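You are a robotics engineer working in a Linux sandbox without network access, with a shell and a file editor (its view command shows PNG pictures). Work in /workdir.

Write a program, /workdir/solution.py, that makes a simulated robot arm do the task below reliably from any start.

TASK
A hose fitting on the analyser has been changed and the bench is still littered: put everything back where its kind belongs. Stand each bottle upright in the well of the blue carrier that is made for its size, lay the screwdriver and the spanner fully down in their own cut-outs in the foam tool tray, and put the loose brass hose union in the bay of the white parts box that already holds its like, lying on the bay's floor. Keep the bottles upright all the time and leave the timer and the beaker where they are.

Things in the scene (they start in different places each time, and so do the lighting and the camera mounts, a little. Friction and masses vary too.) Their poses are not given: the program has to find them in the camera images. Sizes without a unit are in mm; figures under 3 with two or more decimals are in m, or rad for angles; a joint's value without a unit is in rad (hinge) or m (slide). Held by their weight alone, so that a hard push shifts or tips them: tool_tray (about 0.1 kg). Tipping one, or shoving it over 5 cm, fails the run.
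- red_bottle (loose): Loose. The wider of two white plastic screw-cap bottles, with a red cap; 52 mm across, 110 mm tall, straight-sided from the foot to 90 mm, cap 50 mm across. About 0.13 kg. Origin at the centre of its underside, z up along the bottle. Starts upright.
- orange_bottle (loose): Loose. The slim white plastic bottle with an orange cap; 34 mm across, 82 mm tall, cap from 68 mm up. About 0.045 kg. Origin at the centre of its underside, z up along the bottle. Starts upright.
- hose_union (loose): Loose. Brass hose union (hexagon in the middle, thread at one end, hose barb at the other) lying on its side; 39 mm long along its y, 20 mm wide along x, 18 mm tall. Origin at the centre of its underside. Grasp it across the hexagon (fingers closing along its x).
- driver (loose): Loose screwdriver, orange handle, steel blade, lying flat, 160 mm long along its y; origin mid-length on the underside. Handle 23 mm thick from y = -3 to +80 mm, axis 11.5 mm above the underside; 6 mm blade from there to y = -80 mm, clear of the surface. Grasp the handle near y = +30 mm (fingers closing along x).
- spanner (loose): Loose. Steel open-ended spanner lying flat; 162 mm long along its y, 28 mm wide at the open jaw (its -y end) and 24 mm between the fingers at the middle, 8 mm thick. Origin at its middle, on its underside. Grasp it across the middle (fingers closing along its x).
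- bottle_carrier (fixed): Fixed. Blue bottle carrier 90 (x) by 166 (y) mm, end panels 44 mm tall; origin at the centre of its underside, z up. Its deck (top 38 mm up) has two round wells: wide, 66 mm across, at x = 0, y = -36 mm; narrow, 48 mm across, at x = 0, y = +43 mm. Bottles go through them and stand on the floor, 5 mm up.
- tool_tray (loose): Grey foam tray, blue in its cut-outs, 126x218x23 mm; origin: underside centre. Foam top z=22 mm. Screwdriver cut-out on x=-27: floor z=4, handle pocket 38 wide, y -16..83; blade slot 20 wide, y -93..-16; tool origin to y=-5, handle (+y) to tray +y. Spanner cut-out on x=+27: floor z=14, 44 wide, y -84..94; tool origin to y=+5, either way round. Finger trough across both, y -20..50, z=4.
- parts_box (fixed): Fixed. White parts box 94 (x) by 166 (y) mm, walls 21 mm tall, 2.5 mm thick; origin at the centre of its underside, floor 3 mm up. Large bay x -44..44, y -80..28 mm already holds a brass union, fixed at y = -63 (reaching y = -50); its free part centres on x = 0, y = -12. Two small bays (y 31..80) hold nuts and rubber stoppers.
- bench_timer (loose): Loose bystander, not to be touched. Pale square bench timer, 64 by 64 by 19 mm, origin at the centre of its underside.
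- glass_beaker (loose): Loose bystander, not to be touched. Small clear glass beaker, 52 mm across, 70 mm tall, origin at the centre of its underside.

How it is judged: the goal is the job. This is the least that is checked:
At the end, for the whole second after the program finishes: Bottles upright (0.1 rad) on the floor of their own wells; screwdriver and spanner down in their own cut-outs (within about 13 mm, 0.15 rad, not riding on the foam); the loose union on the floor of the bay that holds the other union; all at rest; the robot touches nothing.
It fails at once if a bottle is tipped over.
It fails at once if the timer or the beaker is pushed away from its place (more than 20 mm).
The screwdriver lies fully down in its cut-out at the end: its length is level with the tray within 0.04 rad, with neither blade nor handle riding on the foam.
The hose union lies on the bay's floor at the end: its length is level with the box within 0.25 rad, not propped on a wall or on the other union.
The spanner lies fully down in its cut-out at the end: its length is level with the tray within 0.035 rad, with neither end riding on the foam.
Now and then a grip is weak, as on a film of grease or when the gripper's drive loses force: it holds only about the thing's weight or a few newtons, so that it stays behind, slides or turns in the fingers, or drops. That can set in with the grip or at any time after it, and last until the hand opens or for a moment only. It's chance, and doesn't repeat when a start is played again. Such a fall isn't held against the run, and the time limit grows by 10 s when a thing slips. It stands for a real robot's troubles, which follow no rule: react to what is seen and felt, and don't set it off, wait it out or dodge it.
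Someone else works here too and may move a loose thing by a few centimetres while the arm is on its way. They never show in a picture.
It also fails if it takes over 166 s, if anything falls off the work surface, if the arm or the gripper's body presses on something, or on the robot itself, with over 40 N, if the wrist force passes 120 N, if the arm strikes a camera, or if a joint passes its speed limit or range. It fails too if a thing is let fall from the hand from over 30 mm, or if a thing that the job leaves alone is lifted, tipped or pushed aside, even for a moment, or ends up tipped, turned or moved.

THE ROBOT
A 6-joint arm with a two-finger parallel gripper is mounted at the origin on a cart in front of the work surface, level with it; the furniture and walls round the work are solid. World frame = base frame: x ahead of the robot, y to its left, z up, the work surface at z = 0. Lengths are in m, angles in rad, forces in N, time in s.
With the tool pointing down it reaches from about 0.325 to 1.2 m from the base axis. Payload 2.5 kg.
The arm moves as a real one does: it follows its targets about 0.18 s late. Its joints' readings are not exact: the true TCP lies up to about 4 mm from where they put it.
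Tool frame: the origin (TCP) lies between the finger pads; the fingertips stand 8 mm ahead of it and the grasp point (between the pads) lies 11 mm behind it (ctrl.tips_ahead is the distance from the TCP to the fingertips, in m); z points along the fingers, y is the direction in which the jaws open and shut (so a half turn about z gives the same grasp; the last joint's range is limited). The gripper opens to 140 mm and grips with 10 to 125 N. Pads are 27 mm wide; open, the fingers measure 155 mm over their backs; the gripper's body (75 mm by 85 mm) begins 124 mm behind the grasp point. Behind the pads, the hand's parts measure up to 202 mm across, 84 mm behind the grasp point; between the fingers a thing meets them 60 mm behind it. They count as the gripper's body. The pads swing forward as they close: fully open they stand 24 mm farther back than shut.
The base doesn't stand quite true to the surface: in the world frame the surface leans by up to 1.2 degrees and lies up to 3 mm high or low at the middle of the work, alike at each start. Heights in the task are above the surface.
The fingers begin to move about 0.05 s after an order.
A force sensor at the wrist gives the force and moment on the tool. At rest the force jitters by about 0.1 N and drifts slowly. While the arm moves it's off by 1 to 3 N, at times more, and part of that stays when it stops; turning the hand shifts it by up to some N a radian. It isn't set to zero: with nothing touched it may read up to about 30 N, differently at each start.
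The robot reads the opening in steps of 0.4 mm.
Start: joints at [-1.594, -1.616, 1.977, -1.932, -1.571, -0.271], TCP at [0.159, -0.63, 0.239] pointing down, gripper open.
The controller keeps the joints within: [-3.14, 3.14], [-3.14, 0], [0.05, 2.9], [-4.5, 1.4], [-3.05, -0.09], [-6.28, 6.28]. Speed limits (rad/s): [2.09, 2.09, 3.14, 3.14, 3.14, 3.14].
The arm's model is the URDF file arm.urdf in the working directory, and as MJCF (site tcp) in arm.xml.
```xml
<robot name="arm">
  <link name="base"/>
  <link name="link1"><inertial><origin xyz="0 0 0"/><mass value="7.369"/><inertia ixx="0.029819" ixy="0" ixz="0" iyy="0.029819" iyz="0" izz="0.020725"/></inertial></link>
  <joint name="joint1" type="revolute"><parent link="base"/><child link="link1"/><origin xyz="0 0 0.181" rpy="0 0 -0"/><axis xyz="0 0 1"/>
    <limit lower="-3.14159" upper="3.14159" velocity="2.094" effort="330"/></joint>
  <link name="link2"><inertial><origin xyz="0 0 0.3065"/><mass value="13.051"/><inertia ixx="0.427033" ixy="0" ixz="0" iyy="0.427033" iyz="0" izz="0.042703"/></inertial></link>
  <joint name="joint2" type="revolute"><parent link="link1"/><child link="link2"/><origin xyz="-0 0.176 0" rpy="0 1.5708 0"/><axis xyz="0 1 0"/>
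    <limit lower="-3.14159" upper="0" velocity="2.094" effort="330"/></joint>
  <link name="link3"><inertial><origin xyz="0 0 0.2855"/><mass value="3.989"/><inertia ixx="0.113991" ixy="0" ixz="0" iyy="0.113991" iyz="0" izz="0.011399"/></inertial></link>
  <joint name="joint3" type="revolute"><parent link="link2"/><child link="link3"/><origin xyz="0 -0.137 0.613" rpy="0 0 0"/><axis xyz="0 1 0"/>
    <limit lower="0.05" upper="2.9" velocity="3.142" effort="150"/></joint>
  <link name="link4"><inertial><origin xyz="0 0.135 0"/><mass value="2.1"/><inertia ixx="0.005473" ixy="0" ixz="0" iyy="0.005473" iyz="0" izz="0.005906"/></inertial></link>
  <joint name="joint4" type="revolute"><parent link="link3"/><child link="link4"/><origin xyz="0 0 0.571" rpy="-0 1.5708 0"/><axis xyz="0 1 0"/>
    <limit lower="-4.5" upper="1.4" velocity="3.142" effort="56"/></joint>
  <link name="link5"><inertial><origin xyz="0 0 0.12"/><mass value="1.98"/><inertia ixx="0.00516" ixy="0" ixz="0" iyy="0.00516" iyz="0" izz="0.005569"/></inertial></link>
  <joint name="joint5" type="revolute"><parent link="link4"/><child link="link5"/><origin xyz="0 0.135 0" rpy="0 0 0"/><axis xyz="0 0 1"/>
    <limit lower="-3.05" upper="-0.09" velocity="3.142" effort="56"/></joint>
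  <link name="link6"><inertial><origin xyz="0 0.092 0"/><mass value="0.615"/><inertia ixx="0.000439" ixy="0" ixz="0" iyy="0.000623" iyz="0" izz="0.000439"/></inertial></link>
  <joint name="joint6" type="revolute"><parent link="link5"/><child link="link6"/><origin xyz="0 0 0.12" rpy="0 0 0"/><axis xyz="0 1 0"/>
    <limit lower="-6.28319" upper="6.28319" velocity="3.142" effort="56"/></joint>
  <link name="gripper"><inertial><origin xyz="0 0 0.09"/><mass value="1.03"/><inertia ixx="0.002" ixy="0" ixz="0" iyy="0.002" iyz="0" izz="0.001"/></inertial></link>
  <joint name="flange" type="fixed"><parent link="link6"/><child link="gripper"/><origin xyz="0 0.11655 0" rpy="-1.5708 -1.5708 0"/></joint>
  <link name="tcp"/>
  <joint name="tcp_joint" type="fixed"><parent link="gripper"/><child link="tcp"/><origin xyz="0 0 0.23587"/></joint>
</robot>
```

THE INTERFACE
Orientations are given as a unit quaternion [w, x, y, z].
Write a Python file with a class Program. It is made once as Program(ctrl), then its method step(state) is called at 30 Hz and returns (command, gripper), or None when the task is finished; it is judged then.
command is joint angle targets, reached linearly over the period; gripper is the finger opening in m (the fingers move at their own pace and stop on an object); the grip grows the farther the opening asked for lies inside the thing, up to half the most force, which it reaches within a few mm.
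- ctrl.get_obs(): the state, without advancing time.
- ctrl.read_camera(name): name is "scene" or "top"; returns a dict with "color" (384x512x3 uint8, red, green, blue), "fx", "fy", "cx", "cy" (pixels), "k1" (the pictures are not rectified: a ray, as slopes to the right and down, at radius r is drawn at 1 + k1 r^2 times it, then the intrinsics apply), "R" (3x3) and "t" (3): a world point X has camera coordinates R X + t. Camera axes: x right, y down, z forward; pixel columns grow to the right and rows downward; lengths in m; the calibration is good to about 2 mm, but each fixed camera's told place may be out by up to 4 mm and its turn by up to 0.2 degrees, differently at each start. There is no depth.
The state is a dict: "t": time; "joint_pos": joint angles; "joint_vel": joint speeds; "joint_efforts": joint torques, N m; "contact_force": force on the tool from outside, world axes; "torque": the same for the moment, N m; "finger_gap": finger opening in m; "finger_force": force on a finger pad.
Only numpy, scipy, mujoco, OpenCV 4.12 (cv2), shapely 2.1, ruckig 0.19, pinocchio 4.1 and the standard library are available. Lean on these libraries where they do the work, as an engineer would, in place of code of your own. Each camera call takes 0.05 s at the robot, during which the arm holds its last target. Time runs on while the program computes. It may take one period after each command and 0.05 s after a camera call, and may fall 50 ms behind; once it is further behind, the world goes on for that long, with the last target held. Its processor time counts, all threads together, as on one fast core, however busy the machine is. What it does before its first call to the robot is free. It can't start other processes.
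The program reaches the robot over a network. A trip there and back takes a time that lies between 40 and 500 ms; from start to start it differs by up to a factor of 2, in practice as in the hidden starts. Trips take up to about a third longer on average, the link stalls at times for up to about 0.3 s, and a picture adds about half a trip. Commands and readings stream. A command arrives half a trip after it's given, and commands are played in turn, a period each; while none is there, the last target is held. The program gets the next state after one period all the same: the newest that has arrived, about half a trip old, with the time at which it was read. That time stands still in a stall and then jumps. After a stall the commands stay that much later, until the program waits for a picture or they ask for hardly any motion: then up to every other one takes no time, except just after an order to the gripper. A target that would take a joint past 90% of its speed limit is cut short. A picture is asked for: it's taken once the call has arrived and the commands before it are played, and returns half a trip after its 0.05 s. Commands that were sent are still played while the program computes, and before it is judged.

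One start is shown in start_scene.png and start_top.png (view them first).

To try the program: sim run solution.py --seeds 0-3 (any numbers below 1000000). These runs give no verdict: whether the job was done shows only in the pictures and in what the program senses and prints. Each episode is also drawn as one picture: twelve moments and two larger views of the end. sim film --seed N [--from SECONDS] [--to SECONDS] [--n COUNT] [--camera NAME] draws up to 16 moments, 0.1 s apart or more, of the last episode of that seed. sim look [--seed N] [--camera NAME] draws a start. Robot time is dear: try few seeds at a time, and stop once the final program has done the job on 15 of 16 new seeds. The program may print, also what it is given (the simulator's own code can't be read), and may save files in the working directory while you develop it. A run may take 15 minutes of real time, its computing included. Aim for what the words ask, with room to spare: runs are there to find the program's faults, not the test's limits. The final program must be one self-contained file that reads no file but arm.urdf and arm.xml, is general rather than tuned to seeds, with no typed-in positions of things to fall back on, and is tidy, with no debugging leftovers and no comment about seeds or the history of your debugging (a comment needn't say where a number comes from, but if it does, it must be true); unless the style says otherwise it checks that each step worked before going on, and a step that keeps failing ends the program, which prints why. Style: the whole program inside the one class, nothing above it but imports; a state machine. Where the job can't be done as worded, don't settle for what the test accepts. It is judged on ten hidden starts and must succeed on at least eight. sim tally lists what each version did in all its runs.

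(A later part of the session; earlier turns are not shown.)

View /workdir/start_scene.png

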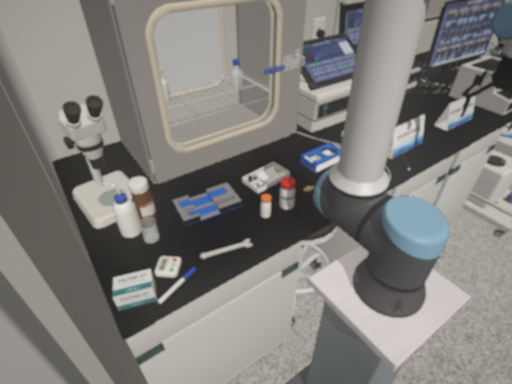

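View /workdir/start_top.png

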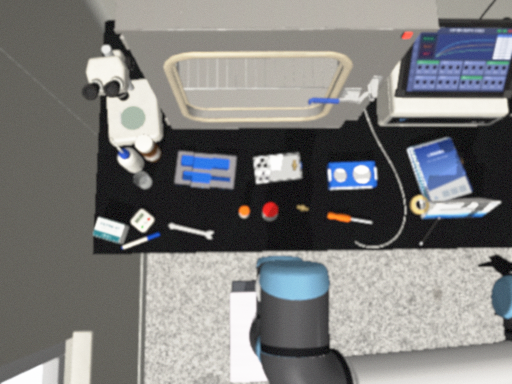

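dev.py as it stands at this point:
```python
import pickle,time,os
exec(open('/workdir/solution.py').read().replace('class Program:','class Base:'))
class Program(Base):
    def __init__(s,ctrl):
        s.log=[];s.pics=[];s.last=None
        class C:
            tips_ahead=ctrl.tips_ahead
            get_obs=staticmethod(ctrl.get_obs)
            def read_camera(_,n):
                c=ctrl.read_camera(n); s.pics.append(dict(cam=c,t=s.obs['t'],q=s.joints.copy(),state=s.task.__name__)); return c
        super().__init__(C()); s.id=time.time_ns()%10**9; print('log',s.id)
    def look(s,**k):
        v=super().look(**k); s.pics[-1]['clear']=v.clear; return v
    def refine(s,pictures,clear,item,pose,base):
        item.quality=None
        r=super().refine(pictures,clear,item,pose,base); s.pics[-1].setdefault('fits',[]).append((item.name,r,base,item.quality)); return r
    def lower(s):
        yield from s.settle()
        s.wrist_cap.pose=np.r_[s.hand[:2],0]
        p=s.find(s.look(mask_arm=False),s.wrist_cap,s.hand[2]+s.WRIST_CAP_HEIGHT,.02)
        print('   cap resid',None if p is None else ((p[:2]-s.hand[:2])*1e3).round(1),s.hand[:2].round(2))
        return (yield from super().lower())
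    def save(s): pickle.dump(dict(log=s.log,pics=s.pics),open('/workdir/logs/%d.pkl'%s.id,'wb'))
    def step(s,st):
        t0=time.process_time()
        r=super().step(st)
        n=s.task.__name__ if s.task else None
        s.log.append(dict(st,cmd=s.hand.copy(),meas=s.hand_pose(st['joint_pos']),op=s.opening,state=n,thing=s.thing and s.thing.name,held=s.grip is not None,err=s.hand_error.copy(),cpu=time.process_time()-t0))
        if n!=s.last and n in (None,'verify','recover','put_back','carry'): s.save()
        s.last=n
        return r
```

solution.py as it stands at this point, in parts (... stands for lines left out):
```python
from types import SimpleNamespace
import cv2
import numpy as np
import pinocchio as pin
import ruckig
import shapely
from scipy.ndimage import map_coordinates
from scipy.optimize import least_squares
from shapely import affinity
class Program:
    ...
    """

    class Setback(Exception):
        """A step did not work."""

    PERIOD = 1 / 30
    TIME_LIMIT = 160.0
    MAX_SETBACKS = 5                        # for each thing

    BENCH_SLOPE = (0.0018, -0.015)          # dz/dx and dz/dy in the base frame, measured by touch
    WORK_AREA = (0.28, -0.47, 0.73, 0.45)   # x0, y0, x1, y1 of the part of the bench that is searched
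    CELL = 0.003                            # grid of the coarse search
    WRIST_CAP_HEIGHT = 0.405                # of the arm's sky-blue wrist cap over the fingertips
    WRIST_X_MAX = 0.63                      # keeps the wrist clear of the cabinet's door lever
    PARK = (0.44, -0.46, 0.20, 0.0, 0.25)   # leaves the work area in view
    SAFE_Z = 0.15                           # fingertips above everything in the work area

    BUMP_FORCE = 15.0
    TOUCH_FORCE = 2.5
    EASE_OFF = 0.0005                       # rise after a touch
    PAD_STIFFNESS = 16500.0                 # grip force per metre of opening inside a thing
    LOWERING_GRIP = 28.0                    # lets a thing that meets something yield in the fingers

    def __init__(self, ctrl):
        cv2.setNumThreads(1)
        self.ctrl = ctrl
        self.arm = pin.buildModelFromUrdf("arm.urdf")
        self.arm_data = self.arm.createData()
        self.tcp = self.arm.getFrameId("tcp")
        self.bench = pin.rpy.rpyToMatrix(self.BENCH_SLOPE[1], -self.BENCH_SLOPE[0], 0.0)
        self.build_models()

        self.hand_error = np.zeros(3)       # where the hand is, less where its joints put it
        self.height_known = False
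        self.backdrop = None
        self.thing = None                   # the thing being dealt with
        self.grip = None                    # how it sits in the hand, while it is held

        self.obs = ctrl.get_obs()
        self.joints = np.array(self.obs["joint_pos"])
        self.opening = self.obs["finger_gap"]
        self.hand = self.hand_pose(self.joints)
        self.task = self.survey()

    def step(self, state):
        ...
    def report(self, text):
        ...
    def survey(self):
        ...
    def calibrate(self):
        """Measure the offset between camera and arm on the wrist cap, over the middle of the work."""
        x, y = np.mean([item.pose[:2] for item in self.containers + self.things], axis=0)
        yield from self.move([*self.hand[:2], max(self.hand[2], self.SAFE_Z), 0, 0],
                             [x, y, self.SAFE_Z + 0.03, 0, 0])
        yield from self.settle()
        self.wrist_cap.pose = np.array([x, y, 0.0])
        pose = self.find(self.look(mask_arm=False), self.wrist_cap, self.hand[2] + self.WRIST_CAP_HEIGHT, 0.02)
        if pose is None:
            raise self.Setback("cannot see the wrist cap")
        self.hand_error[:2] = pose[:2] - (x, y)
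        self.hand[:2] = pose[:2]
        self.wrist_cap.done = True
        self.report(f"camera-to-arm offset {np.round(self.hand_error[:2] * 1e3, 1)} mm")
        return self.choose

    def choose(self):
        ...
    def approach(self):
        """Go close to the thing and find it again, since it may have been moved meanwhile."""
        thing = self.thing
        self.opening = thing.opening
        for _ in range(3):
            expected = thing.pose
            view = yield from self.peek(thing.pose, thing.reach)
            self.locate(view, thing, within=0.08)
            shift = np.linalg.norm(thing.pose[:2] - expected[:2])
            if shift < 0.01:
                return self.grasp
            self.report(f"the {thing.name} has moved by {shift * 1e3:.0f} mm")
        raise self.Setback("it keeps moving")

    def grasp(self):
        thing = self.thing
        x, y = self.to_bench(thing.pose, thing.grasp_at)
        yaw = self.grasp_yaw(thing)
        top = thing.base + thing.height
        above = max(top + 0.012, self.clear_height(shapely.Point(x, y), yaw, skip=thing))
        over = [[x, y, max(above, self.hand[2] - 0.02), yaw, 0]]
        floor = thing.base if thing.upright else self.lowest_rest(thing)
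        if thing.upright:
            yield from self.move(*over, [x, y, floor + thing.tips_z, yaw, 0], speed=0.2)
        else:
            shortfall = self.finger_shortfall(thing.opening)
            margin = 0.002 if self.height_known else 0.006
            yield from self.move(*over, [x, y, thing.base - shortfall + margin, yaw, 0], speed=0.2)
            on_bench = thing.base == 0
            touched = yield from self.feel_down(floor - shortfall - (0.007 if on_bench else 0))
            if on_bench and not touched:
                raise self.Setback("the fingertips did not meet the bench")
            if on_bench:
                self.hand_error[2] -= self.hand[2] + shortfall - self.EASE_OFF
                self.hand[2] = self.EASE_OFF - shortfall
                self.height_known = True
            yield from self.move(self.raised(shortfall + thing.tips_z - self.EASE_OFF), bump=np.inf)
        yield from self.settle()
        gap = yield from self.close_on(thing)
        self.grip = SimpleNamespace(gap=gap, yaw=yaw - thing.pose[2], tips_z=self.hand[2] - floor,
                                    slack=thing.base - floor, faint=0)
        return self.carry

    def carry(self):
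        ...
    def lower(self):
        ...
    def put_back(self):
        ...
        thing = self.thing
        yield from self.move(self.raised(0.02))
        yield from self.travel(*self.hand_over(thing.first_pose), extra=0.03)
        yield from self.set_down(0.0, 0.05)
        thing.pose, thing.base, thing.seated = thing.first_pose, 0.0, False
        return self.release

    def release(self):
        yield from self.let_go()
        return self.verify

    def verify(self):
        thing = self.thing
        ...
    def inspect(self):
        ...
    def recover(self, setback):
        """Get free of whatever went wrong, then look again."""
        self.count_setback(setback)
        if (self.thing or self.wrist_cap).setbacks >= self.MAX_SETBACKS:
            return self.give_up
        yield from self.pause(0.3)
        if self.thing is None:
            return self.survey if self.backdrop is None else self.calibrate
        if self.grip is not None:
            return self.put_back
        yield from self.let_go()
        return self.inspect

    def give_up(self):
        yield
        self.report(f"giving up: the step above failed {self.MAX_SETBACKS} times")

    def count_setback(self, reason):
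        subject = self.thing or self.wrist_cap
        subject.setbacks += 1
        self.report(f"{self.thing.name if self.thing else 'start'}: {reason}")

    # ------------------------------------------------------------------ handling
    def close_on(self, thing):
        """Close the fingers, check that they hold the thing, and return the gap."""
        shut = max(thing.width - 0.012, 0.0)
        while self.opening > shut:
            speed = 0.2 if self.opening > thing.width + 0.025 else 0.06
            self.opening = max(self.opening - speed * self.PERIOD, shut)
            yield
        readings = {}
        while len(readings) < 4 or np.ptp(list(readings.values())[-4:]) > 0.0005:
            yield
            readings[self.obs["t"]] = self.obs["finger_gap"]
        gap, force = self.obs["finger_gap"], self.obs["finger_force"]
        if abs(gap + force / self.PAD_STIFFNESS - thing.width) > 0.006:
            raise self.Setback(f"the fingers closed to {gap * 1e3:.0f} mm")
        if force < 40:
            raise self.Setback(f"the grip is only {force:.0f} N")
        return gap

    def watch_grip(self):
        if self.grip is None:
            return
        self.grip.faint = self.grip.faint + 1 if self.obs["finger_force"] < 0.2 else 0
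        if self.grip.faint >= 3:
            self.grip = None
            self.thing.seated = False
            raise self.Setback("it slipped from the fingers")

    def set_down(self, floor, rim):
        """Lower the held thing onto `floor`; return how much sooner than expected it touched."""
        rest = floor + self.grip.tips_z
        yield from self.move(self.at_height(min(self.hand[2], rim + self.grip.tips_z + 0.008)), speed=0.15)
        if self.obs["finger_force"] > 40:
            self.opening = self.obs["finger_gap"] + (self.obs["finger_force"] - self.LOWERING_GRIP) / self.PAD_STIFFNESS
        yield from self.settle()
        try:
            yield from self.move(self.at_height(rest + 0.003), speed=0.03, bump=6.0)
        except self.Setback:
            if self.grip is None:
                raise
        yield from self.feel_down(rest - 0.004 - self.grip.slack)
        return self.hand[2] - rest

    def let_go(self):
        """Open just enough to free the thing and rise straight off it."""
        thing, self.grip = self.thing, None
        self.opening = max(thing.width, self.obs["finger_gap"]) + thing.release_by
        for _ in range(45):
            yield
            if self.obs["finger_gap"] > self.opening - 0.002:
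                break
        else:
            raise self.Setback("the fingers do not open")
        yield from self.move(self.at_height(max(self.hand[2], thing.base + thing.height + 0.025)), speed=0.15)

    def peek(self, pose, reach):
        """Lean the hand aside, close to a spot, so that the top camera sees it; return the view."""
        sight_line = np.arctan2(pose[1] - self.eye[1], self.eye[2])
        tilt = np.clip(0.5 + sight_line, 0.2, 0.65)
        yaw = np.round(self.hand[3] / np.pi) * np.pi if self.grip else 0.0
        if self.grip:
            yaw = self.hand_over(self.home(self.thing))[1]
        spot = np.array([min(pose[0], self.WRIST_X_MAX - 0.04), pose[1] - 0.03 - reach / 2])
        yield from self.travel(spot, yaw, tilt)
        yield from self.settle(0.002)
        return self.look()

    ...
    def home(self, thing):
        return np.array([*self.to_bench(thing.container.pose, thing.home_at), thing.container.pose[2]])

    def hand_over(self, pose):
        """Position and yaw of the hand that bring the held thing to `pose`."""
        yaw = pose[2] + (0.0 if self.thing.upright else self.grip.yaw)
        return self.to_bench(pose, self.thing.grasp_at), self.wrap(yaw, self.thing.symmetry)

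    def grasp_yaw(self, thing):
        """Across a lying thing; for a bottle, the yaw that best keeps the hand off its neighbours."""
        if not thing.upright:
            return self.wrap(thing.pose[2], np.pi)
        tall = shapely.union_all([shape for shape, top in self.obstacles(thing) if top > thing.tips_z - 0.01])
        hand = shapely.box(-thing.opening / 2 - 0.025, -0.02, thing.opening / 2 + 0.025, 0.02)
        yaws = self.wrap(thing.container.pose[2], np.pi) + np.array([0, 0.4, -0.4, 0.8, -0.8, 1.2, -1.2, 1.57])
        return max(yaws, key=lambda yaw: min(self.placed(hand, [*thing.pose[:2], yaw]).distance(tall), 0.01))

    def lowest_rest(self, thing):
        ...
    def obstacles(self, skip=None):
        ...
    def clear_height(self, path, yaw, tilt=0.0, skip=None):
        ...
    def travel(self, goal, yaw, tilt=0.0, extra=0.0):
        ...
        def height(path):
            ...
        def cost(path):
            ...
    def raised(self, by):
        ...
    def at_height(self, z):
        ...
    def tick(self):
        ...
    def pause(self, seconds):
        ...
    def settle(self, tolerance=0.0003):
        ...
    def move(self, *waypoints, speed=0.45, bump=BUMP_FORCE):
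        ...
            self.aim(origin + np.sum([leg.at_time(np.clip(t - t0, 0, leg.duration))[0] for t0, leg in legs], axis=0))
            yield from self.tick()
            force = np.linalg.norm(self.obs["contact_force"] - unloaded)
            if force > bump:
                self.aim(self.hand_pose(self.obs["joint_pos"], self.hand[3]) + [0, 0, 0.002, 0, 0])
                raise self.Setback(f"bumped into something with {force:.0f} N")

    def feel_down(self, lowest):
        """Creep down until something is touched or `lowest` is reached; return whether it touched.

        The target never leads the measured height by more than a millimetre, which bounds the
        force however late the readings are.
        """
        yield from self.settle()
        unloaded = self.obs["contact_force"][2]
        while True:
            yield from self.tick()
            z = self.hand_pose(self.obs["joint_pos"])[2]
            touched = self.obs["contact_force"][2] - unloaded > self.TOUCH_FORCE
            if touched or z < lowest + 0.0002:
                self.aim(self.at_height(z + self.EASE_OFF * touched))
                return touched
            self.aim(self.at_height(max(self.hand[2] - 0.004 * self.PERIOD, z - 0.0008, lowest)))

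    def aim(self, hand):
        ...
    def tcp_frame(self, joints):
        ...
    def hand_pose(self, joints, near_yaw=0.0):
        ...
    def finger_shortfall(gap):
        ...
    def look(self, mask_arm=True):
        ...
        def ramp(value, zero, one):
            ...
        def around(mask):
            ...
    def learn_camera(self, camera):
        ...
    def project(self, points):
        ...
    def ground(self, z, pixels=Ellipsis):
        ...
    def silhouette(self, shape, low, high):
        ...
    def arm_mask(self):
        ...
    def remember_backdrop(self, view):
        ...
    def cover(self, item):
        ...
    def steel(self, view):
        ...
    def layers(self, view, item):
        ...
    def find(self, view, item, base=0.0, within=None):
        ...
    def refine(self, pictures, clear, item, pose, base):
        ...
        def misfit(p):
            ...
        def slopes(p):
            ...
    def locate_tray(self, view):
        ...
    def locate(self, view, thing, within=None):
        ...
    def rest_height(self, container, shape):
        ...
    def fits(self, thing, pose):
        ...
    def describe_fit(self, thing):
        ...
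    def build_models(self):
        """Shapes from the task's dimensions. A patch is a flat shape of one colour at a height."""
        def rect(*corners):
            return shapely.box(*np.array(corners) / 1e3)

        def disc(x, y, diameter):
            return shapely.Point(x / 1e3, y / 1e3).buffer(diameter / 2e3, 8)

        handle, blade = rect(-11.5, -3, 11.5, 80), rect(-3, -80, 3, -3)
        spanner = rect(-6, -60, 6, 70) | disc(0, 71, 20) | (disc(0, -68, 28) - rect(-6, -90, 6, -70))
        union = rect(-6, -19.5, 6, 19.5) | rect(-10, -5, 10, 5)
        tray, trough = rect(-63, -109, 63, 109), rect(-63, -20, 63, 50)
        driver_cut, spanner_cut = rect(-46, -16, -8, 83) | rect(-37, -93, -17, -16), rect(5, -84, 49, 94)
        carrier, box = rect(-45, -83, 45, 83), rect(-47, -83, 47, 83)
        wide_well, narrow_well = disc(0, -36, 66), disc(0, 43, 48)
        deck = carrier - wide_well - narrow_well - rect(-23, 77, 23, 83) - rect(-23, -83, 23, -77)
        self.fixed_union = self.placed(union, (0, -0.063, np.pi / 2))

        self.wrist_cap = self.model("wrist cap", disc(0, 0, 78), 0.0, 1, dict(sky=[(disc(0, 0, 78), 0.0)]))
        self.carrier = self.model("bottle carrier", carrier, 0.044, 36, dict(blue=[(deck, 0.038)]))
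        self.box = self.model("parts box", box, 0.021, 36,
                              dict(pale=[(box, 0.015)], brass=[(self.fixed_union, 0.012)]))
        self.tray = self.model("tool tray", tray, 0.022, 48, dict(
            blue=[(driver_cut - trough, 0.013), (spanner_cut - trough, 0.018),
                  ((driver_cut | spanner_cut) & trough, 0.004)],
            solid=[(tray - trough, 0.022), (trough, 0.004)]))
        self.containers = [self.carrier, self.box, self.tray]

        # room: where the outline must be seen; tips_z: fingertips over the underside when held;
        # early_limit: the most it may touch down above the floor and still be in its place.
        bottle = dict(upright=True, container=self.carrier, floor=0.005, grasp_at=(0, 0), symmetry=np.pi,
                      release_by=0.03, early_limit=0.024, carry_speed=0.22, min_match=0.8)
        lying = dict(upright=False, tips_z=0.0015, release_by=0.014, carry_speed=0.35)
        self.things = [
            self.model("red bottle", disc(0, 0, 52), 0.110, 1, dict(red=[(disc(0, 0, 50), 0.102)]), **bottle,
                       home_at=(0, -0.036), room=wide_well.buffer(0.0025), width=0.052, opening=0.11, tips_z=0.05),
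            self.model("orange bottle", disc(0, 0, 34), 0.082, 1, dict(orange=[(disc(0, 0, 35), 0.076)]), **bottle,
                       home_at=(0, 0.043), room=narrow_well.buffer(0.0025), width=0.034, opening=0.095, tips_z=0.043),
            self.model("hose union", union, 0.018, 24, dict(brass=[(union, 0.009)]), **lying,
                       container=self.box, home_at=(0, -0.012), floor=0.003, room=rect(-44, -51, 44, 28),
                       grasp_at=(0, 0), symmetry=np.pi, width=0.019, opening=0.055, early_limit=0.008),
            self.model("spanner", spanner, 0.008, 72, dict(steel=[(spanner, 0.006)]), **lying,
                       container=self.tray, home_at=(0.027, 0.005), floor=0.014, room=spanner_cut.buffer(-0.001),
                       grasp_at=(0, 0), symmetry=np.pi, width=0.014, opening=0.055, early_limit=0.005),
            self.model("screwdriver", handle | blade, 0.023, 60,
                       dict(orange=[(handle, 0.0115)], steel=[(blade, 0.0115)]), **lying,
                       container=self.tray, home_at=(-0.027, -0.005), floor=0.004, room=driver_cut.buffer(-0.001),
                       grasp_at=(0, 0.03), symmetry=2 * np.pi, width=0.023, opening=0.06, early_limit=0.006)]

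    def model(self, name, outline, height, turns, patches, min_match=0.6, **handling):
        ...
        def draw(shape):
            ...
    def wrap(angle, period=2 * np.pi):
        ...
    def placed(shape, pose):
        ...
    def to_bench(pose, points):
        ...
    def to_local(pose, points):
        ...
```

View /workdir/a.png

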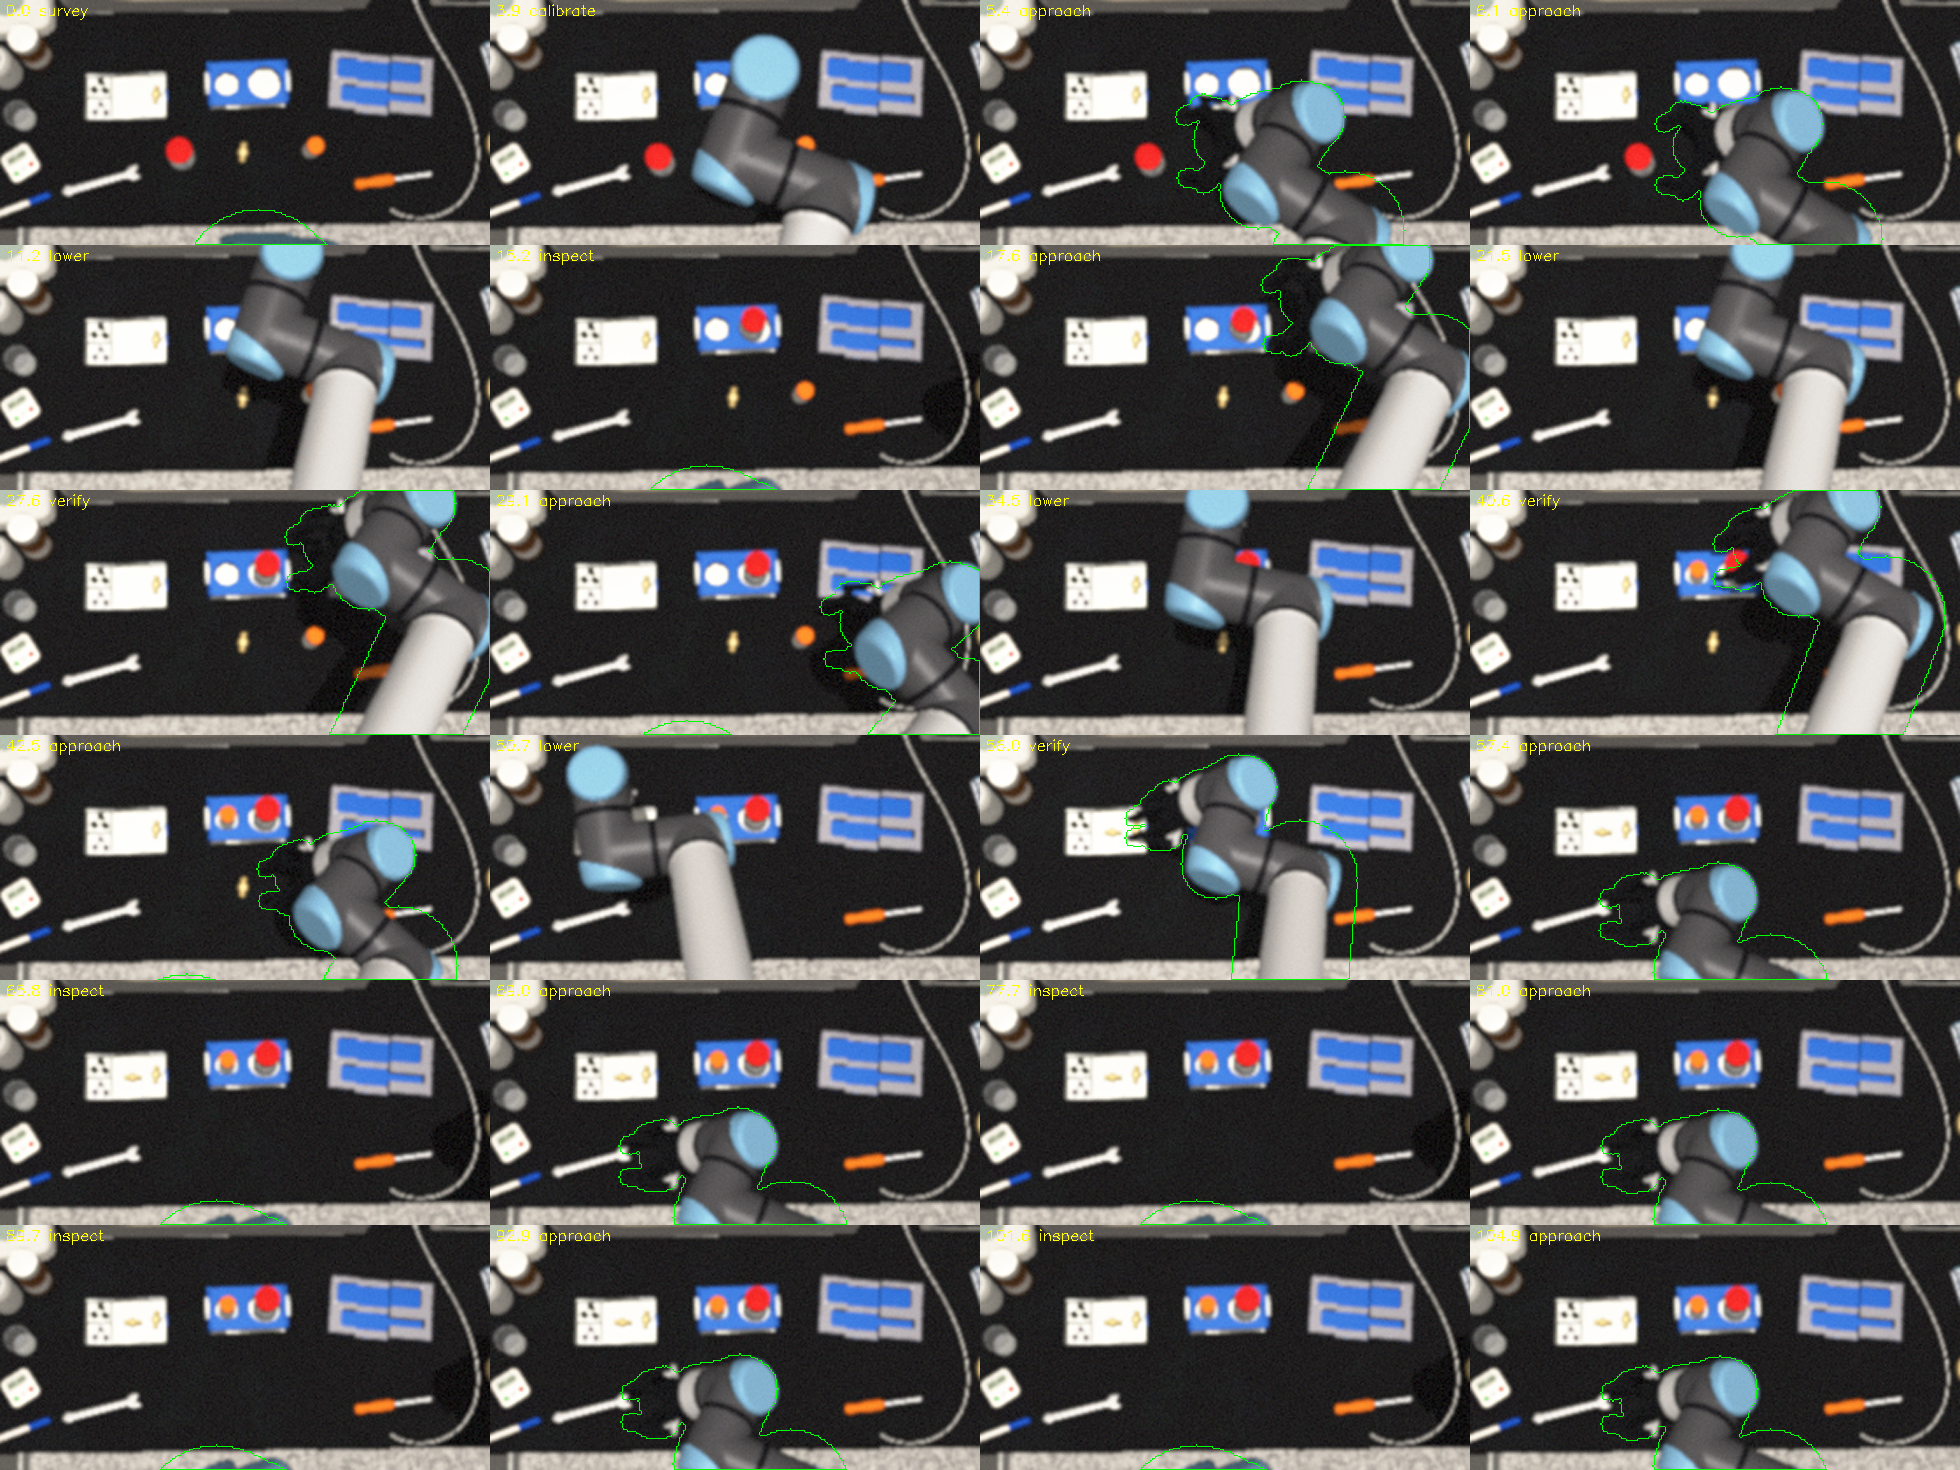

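```bash
cd /workdir; cat > ed.py <<'E'
class Ed:
    def __init__(s,f='solution.py'): s.f=f; s.s=open(f).read()
    def rep(s,a,b):
        assert s.s.count(a)==1,(a,s.s.count(a)); s.s=s.s.replace(a,b)
    def between(s,a,b,new):
        i=s.s.index(a); j=s.s.index(b,i); s.s=s.s[:i]+new+s.s[j:]
    def save(s): open(s.f,'w').write(s.s)
E
python3 - <<'E'
from ed import Ed
e=Ed()
e.rep("MAX_SETBACKS = 5 ","MAX_SETBACKS = 6 ")
e.rep("SAFE_Z = 0.15 ","SAFE_Z = 0.17 ")
e.rep("self.SAFE_Z + 0.03, 0, 0]","self.SAFE_Z, 0, 0]")
e.between("    PAD_STIFFNESS","\n    def __init__",'''    FIRM_GRIP = 35.0                        # a sound grip is about 60 N
''')
e.rep("    CELL = 0.003 ","    REST_AREA = (0.36, -0.31, 0.50, 0.31)   # where a thing may be put down, away from the bystanders\n    CELL = 0.003 ")
e.rep("slack=thing.base - floor, faint=0)","slack=thing.base - floor, trusted=True)")
e.between('        thing = self.thing\n        early = yield','    def release','''        thing = self.thing
        self.grip.trusted = False
        early = yield from self.set_down(thing.floor, thing.container.height + 0.005)
        if early > self.EARLY_LIMIT:
            self.count_setback(f"it touched down {early * 1e3:.0f} mm too high")
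            yield from self.move(self.raised(0.02), bump=np.inf)
            return self.put_back
        thing.pose, thing.base, thing.seated = self.home(thing), thing.floor, True
        return self.release

    def put_back(self):
        """Put a badly held thing down on the nearest free part of the bench, to grasp it anew."""
        thing = self.thing
        self.grip.trusted = False
        spot, yaw = self.free_spot(), self.hand[3]
        if np.linalg.norm(spot - self.hand[:2]) > 0.002 or self.hand[4] > 0.01:
            yield from self.travel(spot, yaw, extra=0.0 if thing.upright else 0.04)
        yield from self.set_down(0.0, 0.08, force=self.TOUCH_FORCE if thing.upright else self.LEVELLING_FORCE)
        thing.pose, thing.base, thing.seated = self.held_pose(spot), 0.0, False
        return self.release

''')
e.rep("    EASE_OFF = ","    LEVELLING_FORCE = 12.0                  # presses a tool flat that has turned in the fingers\n    EARLY_LIMIT = 0.022                     # a thing that touches down higher than this is not let go\n    EASE_OFF = ")
e.between("        yield from self.pause(0.3)","    def give_up",'''        if self.grip is not None:
            home = self.hand_over(self.home(self.thing))[0]
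            nearly_there = np.linalg.norm(home - self.hand[:2]) < np.linalg.norm(self.free_spot() - self.hand[:2])
            first_trouble, self.grip.trusted = self.grip.trusted, False
            return self.carry if self.thing.upright and nearly_there and first_trouble else self.put_back
        yield from self.pause(0.4)
        if self.thing is None:
            return self.survey if self.backdrop is None else self.calibrate
        return self.back_off

    def back_off(self):
        yield from self.let_go()
        return self.inspect

''')
e.rep("if abs(gap + force / self.PAD_STIFFNESS - thing.width) > 0.006:","if not -0.008 < gap - thing.width < 0.004:")
e.rep("if force < 40:","if force < self.FIRM_GRIP:")
e.between("    def watch_grip","    def peek",'''    def watch_grip(self):
        if self.grip is None:
            return
        if self.obs["finger_gap"] < self.grip.gap - 0.005:
            self.grip = None
            self.thing.seated = False
            raise self.Setback("it slipped from the fingers")
        if self.grip.trusted and self.obs["finger_force"] < self.FIRM_GRIP:
            raise self.Setback("the grip has weakened")

    def set_down(self, floor, careful_from, force=TOUCH_FORCE):
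        """Lower the held thing onto `floor`; return how much sooner than expected it touched."""
        rest = floor + self.grip.tips_z
        yield from self.move(self.at_height(min(self.hand[2], careful_from + self.grip.tips_z)), speed=0.15)
        yield from self.settle(0.001)
        lead = 0.004 if self.thing.upright else 0.0025
        touched = yield from self.feel_down(rest + 0.002, lead, force + 2)
        if not touched:
            yield from self.feel_down(rest - 0.004 - self.grip.slack)
        return self.hand[2] - rest

    def let_go(self):
        """Open just enough to free the thing and rise straight off it."""
        thing, self.grip = self.thing, None
        self.opening = max(self.opening, thing.width + thing.release_by)
        for _ in range(45):
            yield
            if self.obs["finger_gap"] > self.opening - 0.002:
                break
        else:
            raise self.Setback("the fingers do not open")
        clear = max(self.hand[2], thing.base + thing.height + 0.025)
        yield from self.move(self.at_height(clear), speed=0.15, bump=np.inf)

''')
e.rep('''        yaw = np.round(self.hand[3] / np.pi) * np.pi if self.grip else 0.0
        if self.grip:
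            yaw = self.hand_over(self.home(self.thing))[1]
''','''        yaw = self.hand_over(self.home(self.thing))[1] if self.grip else 0.0
''')
e.rep('''    def grasp_yaw(''','''    def held_pose(self, position):
        """Pose of the held thing if the hand, turned as it is, were at `position`."""
        yaw = self.hand[3] - self.grip.yaw
        return np.array([*self.to_bench([*position, yaw], -np.array(self.thing.grasp_at)), yaw])

    def free_spot(self):
        """The nearest position of the hand at which the held thing can be put on the bench."""
        taken = shapely.union_all([shape for shape, _ in self.obstacles(self.thing)])
        half = self.thing.opening / 2 + 0.01
        needed = (self.placed(self.thing.outline, self.held_pose((0, 0)))
                  | self.placed(shapely.box(-half, -0.015, half, 0.015), (0, 0, self.hand[3])))
        x0, y0, x1, y1 = self.REST_AREA
        spots = np.vstack([np.mgrid[x0:x1:0.01, y0:y1:0.01].reshape(2, -1).T, np.clip(self.hand[:2], (x0, y0), (x1, y1))])
        spots = spots[np.argsort(np.linalg.norm(spots - self.hand[:2], axis=1))]
        if self.thing.base == 0 and np.linalg.norm(self.grip.taken_at - self.hand[:2]) < 0.01:
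            return self.hand[:2].copy()
        return next((s for s in spots if affinity.translate(needed, *s).distance(taken) > 0.012), self.grip.taken_at)

    def grasp_yaw(''')
e.rep("slack=thing.base - floor, trusted=True)","slack=thing.base - floor, taken_at=self.hand[:2].copy(), trusted=True)")
e.between("    def feel_down","    def aim",'''    def feel_down(self, lowest, lead=0.0008, force=TOUCH_FORCE):
        """Creep down until something is touched or `lowest` is reached; return whether it touched.

        The target never leads the measured height by more than `lead`, which bounds the force
        however late the readings are.
        """
        unloaded = self.obs["contact_force"][2]
        while True:
            yield from self.tick()
            z = self.hand_pose(self.obs["joint_pos"])[2]
            if self.obs["contact_force"][2] - unloaded > force:
                self.aim(self.at_height(z + self.EASE_OFF))
                return True
            if z < lowest + lead / 4:
                return False
            self.aim(self.at_height(max(self.hand[2] - 5 * lead * self.PERIOD, z - lead, lowest)))

''')
e.rep("            on_bench = thing.base == 0\n","            yield from self.settle()\n            on_bench = thing.base == 0\n")
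e.rep('''tips_z: fingertips over the underside when held;
        # early_limit: the most it may touch down above the floor and still be in its place.''','''tips_z: fingertips over the underside when held.''')
e.rep(" early_limit=0.024,","");e.rep(", early_limit=0.008",", min_match=0.4");e.rep(", early_limit=0.005","");e.rep(", early_limit=0.006","")
e.rep("width=0.014, opening=0.055","width=0.024, opening=0.06")
e.save()
e=Ed('dev.py'); e.between("    def lower(s)","    def save(s)",""); 
e.rep("        s.last=n\n","""        s.last=n
        w=s.grip is not None and st['finger_force']<50
        if w!=getattr(s,'w',False): print('     [weak %s at %.2f %s ff %.1f]'%(w,st['t'],n,st['finger_force']))
        s.w=w
""")
e.rep("    def save(s)","""    def set_down(s,*a,**k):
        r=yield from super().set_down(*a,**k); print('     [early %.1f]'%(r*1e3)); return r
    def save(s)""")
e.save()
E
time sim run dev.py --seeds 0-3
```

```text
seed 0: ran (129.78 s, 3.93 s of it while the program computed)
  peaks (forces smoothed over 0.04 s; joint_speed as a share of its limit): {'wrist_N': 23.19, 'joint_speed': 0.64}
  printed:
    log 148737036
       4.0 s  camera-to-arm offset [0.6 1.3] mm
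         [early 1.2]
      17.5 s  the red bottle is in place, off by (-0.4, 0.7) mm, 0.00 rad
         [early 1.0]
      30.0 s  the orange bottle is in place, off by (-0.4, -0.8) mm, 0.00 rad
         [early 1.1]
      45.1 s  the hose union is in place, off by (0.2, -2.5) mm, 0.10 rad
      52.3 s  spanner: the grip has weakened
         [weak True at 52.27 put_back ff 7.5]
         [early -1.2]
         [weak False at 53.11 release ff 7.3]
         [early 1.1]
      67.7 s  spanner: it is not in place, off by (-51.8, -10.0) mm, -0.00 rad
         [early 1.0]
      82.8 s  spanner: it is not in place, off by (-51.9, -10.3) mm, -0.01 rad
         [early 3.0]
      97.4 s  spanner: it is not in place, off by (-52.0, -7.7) mm, -0.01 rad
         [early 1.0]
     112.6 s  spanner: it is not in place, off by (-51.9, -9.9) mm, -0.01 rad
         [early 1.0]
     128.0 s  spanner: it is not in place, off by (-51.9, -10.5) mm, -0.01 rad
     128.4 s  giving up: the step above failed 6 times
seed 1: ran (161.16 s, 6.28 s of it while the program computed)
  peaks (forces smoothed over 0.04 s; joint_speed as a share of its limit): {'wrist_N': 23.68, 'joint_speed': 0.63}
  printed:
    log 156528231
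       4.0 s  camera-to-arm offset [-4.4  3.7] mm
         [early 1.1]
      15.9 s  the red bottle is in place, off by (1.3, 0.0) mm, 0.00 rad
         [weak True at 21.12 carry ff 45.6]
      21.2 s  orange bottle: the grip has weakened
         [weak False at 21.23 put_back ff 63.8]
         [early 2.9]
         [early 0.9]
      37.0 s  the orange bottle is in place, off by (0.2, 0.1) mm, 0.00 rad
      44.9 s  hose union: the grip is only 1 N
         [early 1.2]
      63.4 s  the hose union is in place, off by (-1.8, 1.5) mm, 0.04 rad
         [early 1.0]
      77.7 s  the spanner is in place, off by (-0.9, 3.4) mm, -0.02 rad
      83.3 s  screwdriver: the grip has weakened
         [weak True at 83.32 put_back ff 5.0]
         [early -1.2]
         [weak False at 84.18 release ff 4.0]
      93.7 s  screwdriver: cannot see the tool tray
         [early 1.0]
     113.1 s  screwdriver: cannot see the tool tray
         [early 0.8]
     130.4 s  screwdriver: cannot see the tool tray
         [early 0.8]
     147.9 s  screwdriver: cannot see the tool tray
         [early 0.8]
     159.7 s  giving up: no time left for the screwdriver
seed 2: stopped at 58.98 s: the force at the wrist passed 120 N (58.98 s, 1.85 s of it while the program computed)
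  peaks (forces smoothed over 0.04 s; joint_speed as a share of its limit): {'wrist_N': 126.72, 'joint_speed': 0.58}; upsets: ['red_bottle was moved 19 mm at 3.4 s']
  printed:
    log 145578884
       4.0 s  camera-to-arm offset [1. 3.] mm
       5.4 s  the red bottle has moved by 19 mm
         [early 1.3]
      17.1 s  the red bottle is in place, off by (-0.1, -0.5) mm, 0.00 rad
         [early 1.2]
      31.9 s  the orange bottle is in place, off by (0.1, -2.2) mm, 0.00 rad
         [early 1.0]
      46.4 s  the hose union is in place, off by (0.7, -0.1) mm, -0.03 rad
         [weak True at 52.60 carry ff 49.5]
      52.6 s  spanner: the grip has weakened
      52.8 s  spanner: it slipped from the fingers
         [weak False at 52.77 recover ff 0.0]
      58.9 s  spanner: bumped into something with 91 N
seed 3: ran (81.82 s, 2.86 s of it while the program computed)
  peaks (forces smoothed over 0.04 s; joint_speed as a share of its limit): {'wrist_N': 23.2, 'joint_speed': 0.64}; upsets: ['red_bottle was moved 25 mm at 3.3 s']
  printed:
    log 144099693
       4.0 s  camera-to-arm offset [-1.5 -1.8] mm
       5.5 s  the red bottle has moved by 25 mm
         [early 0.8]
      17.3 s  the red bottle is in place, off by (1.3, 0.9) mm, 0.00 rad
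         [early 0.8]
      30.4 s  the orange bottle is in place, off by (-0.7, -0.7) mm, 0.00 rad
         [early 1.1]
      45.6 s  the hose union is in place, off by (-1.3, -1.5) mm, -0.03 rad
         [early 0.9]
      60.1 s  the spanner is in place, off by (0.3, 1.8) mm, -0.02 rad
         [early 0.9]
      74.4 s  screwdriver: cannot see the tool tray
      77.2 s  screwdriver: cannot see the tool tray
      78.0 s  screwdriver: cannot see the tool tray
      78.7 s  screwdriver: cannot see the tool tray
      79.5 s  screwdriver: cannot see the tool tray
      80.2 s  screwdriver: cannot see the tool tray
      80.5 s  giving up: the step above failed 6 times
seed 0 drawn, picture: /workdir/pics/film_27_0.png
seed 1 drawn, picture: /workdir/pics/film_27_1.png
seed 2 drawn, picture: /workdir/pics/film_27_2.png
seed 3 drawn, picture: /workdir/pics/film_27_3.png
4 run

real	3m33.313s
user	0m0.024s
sys	0m0.007s
```

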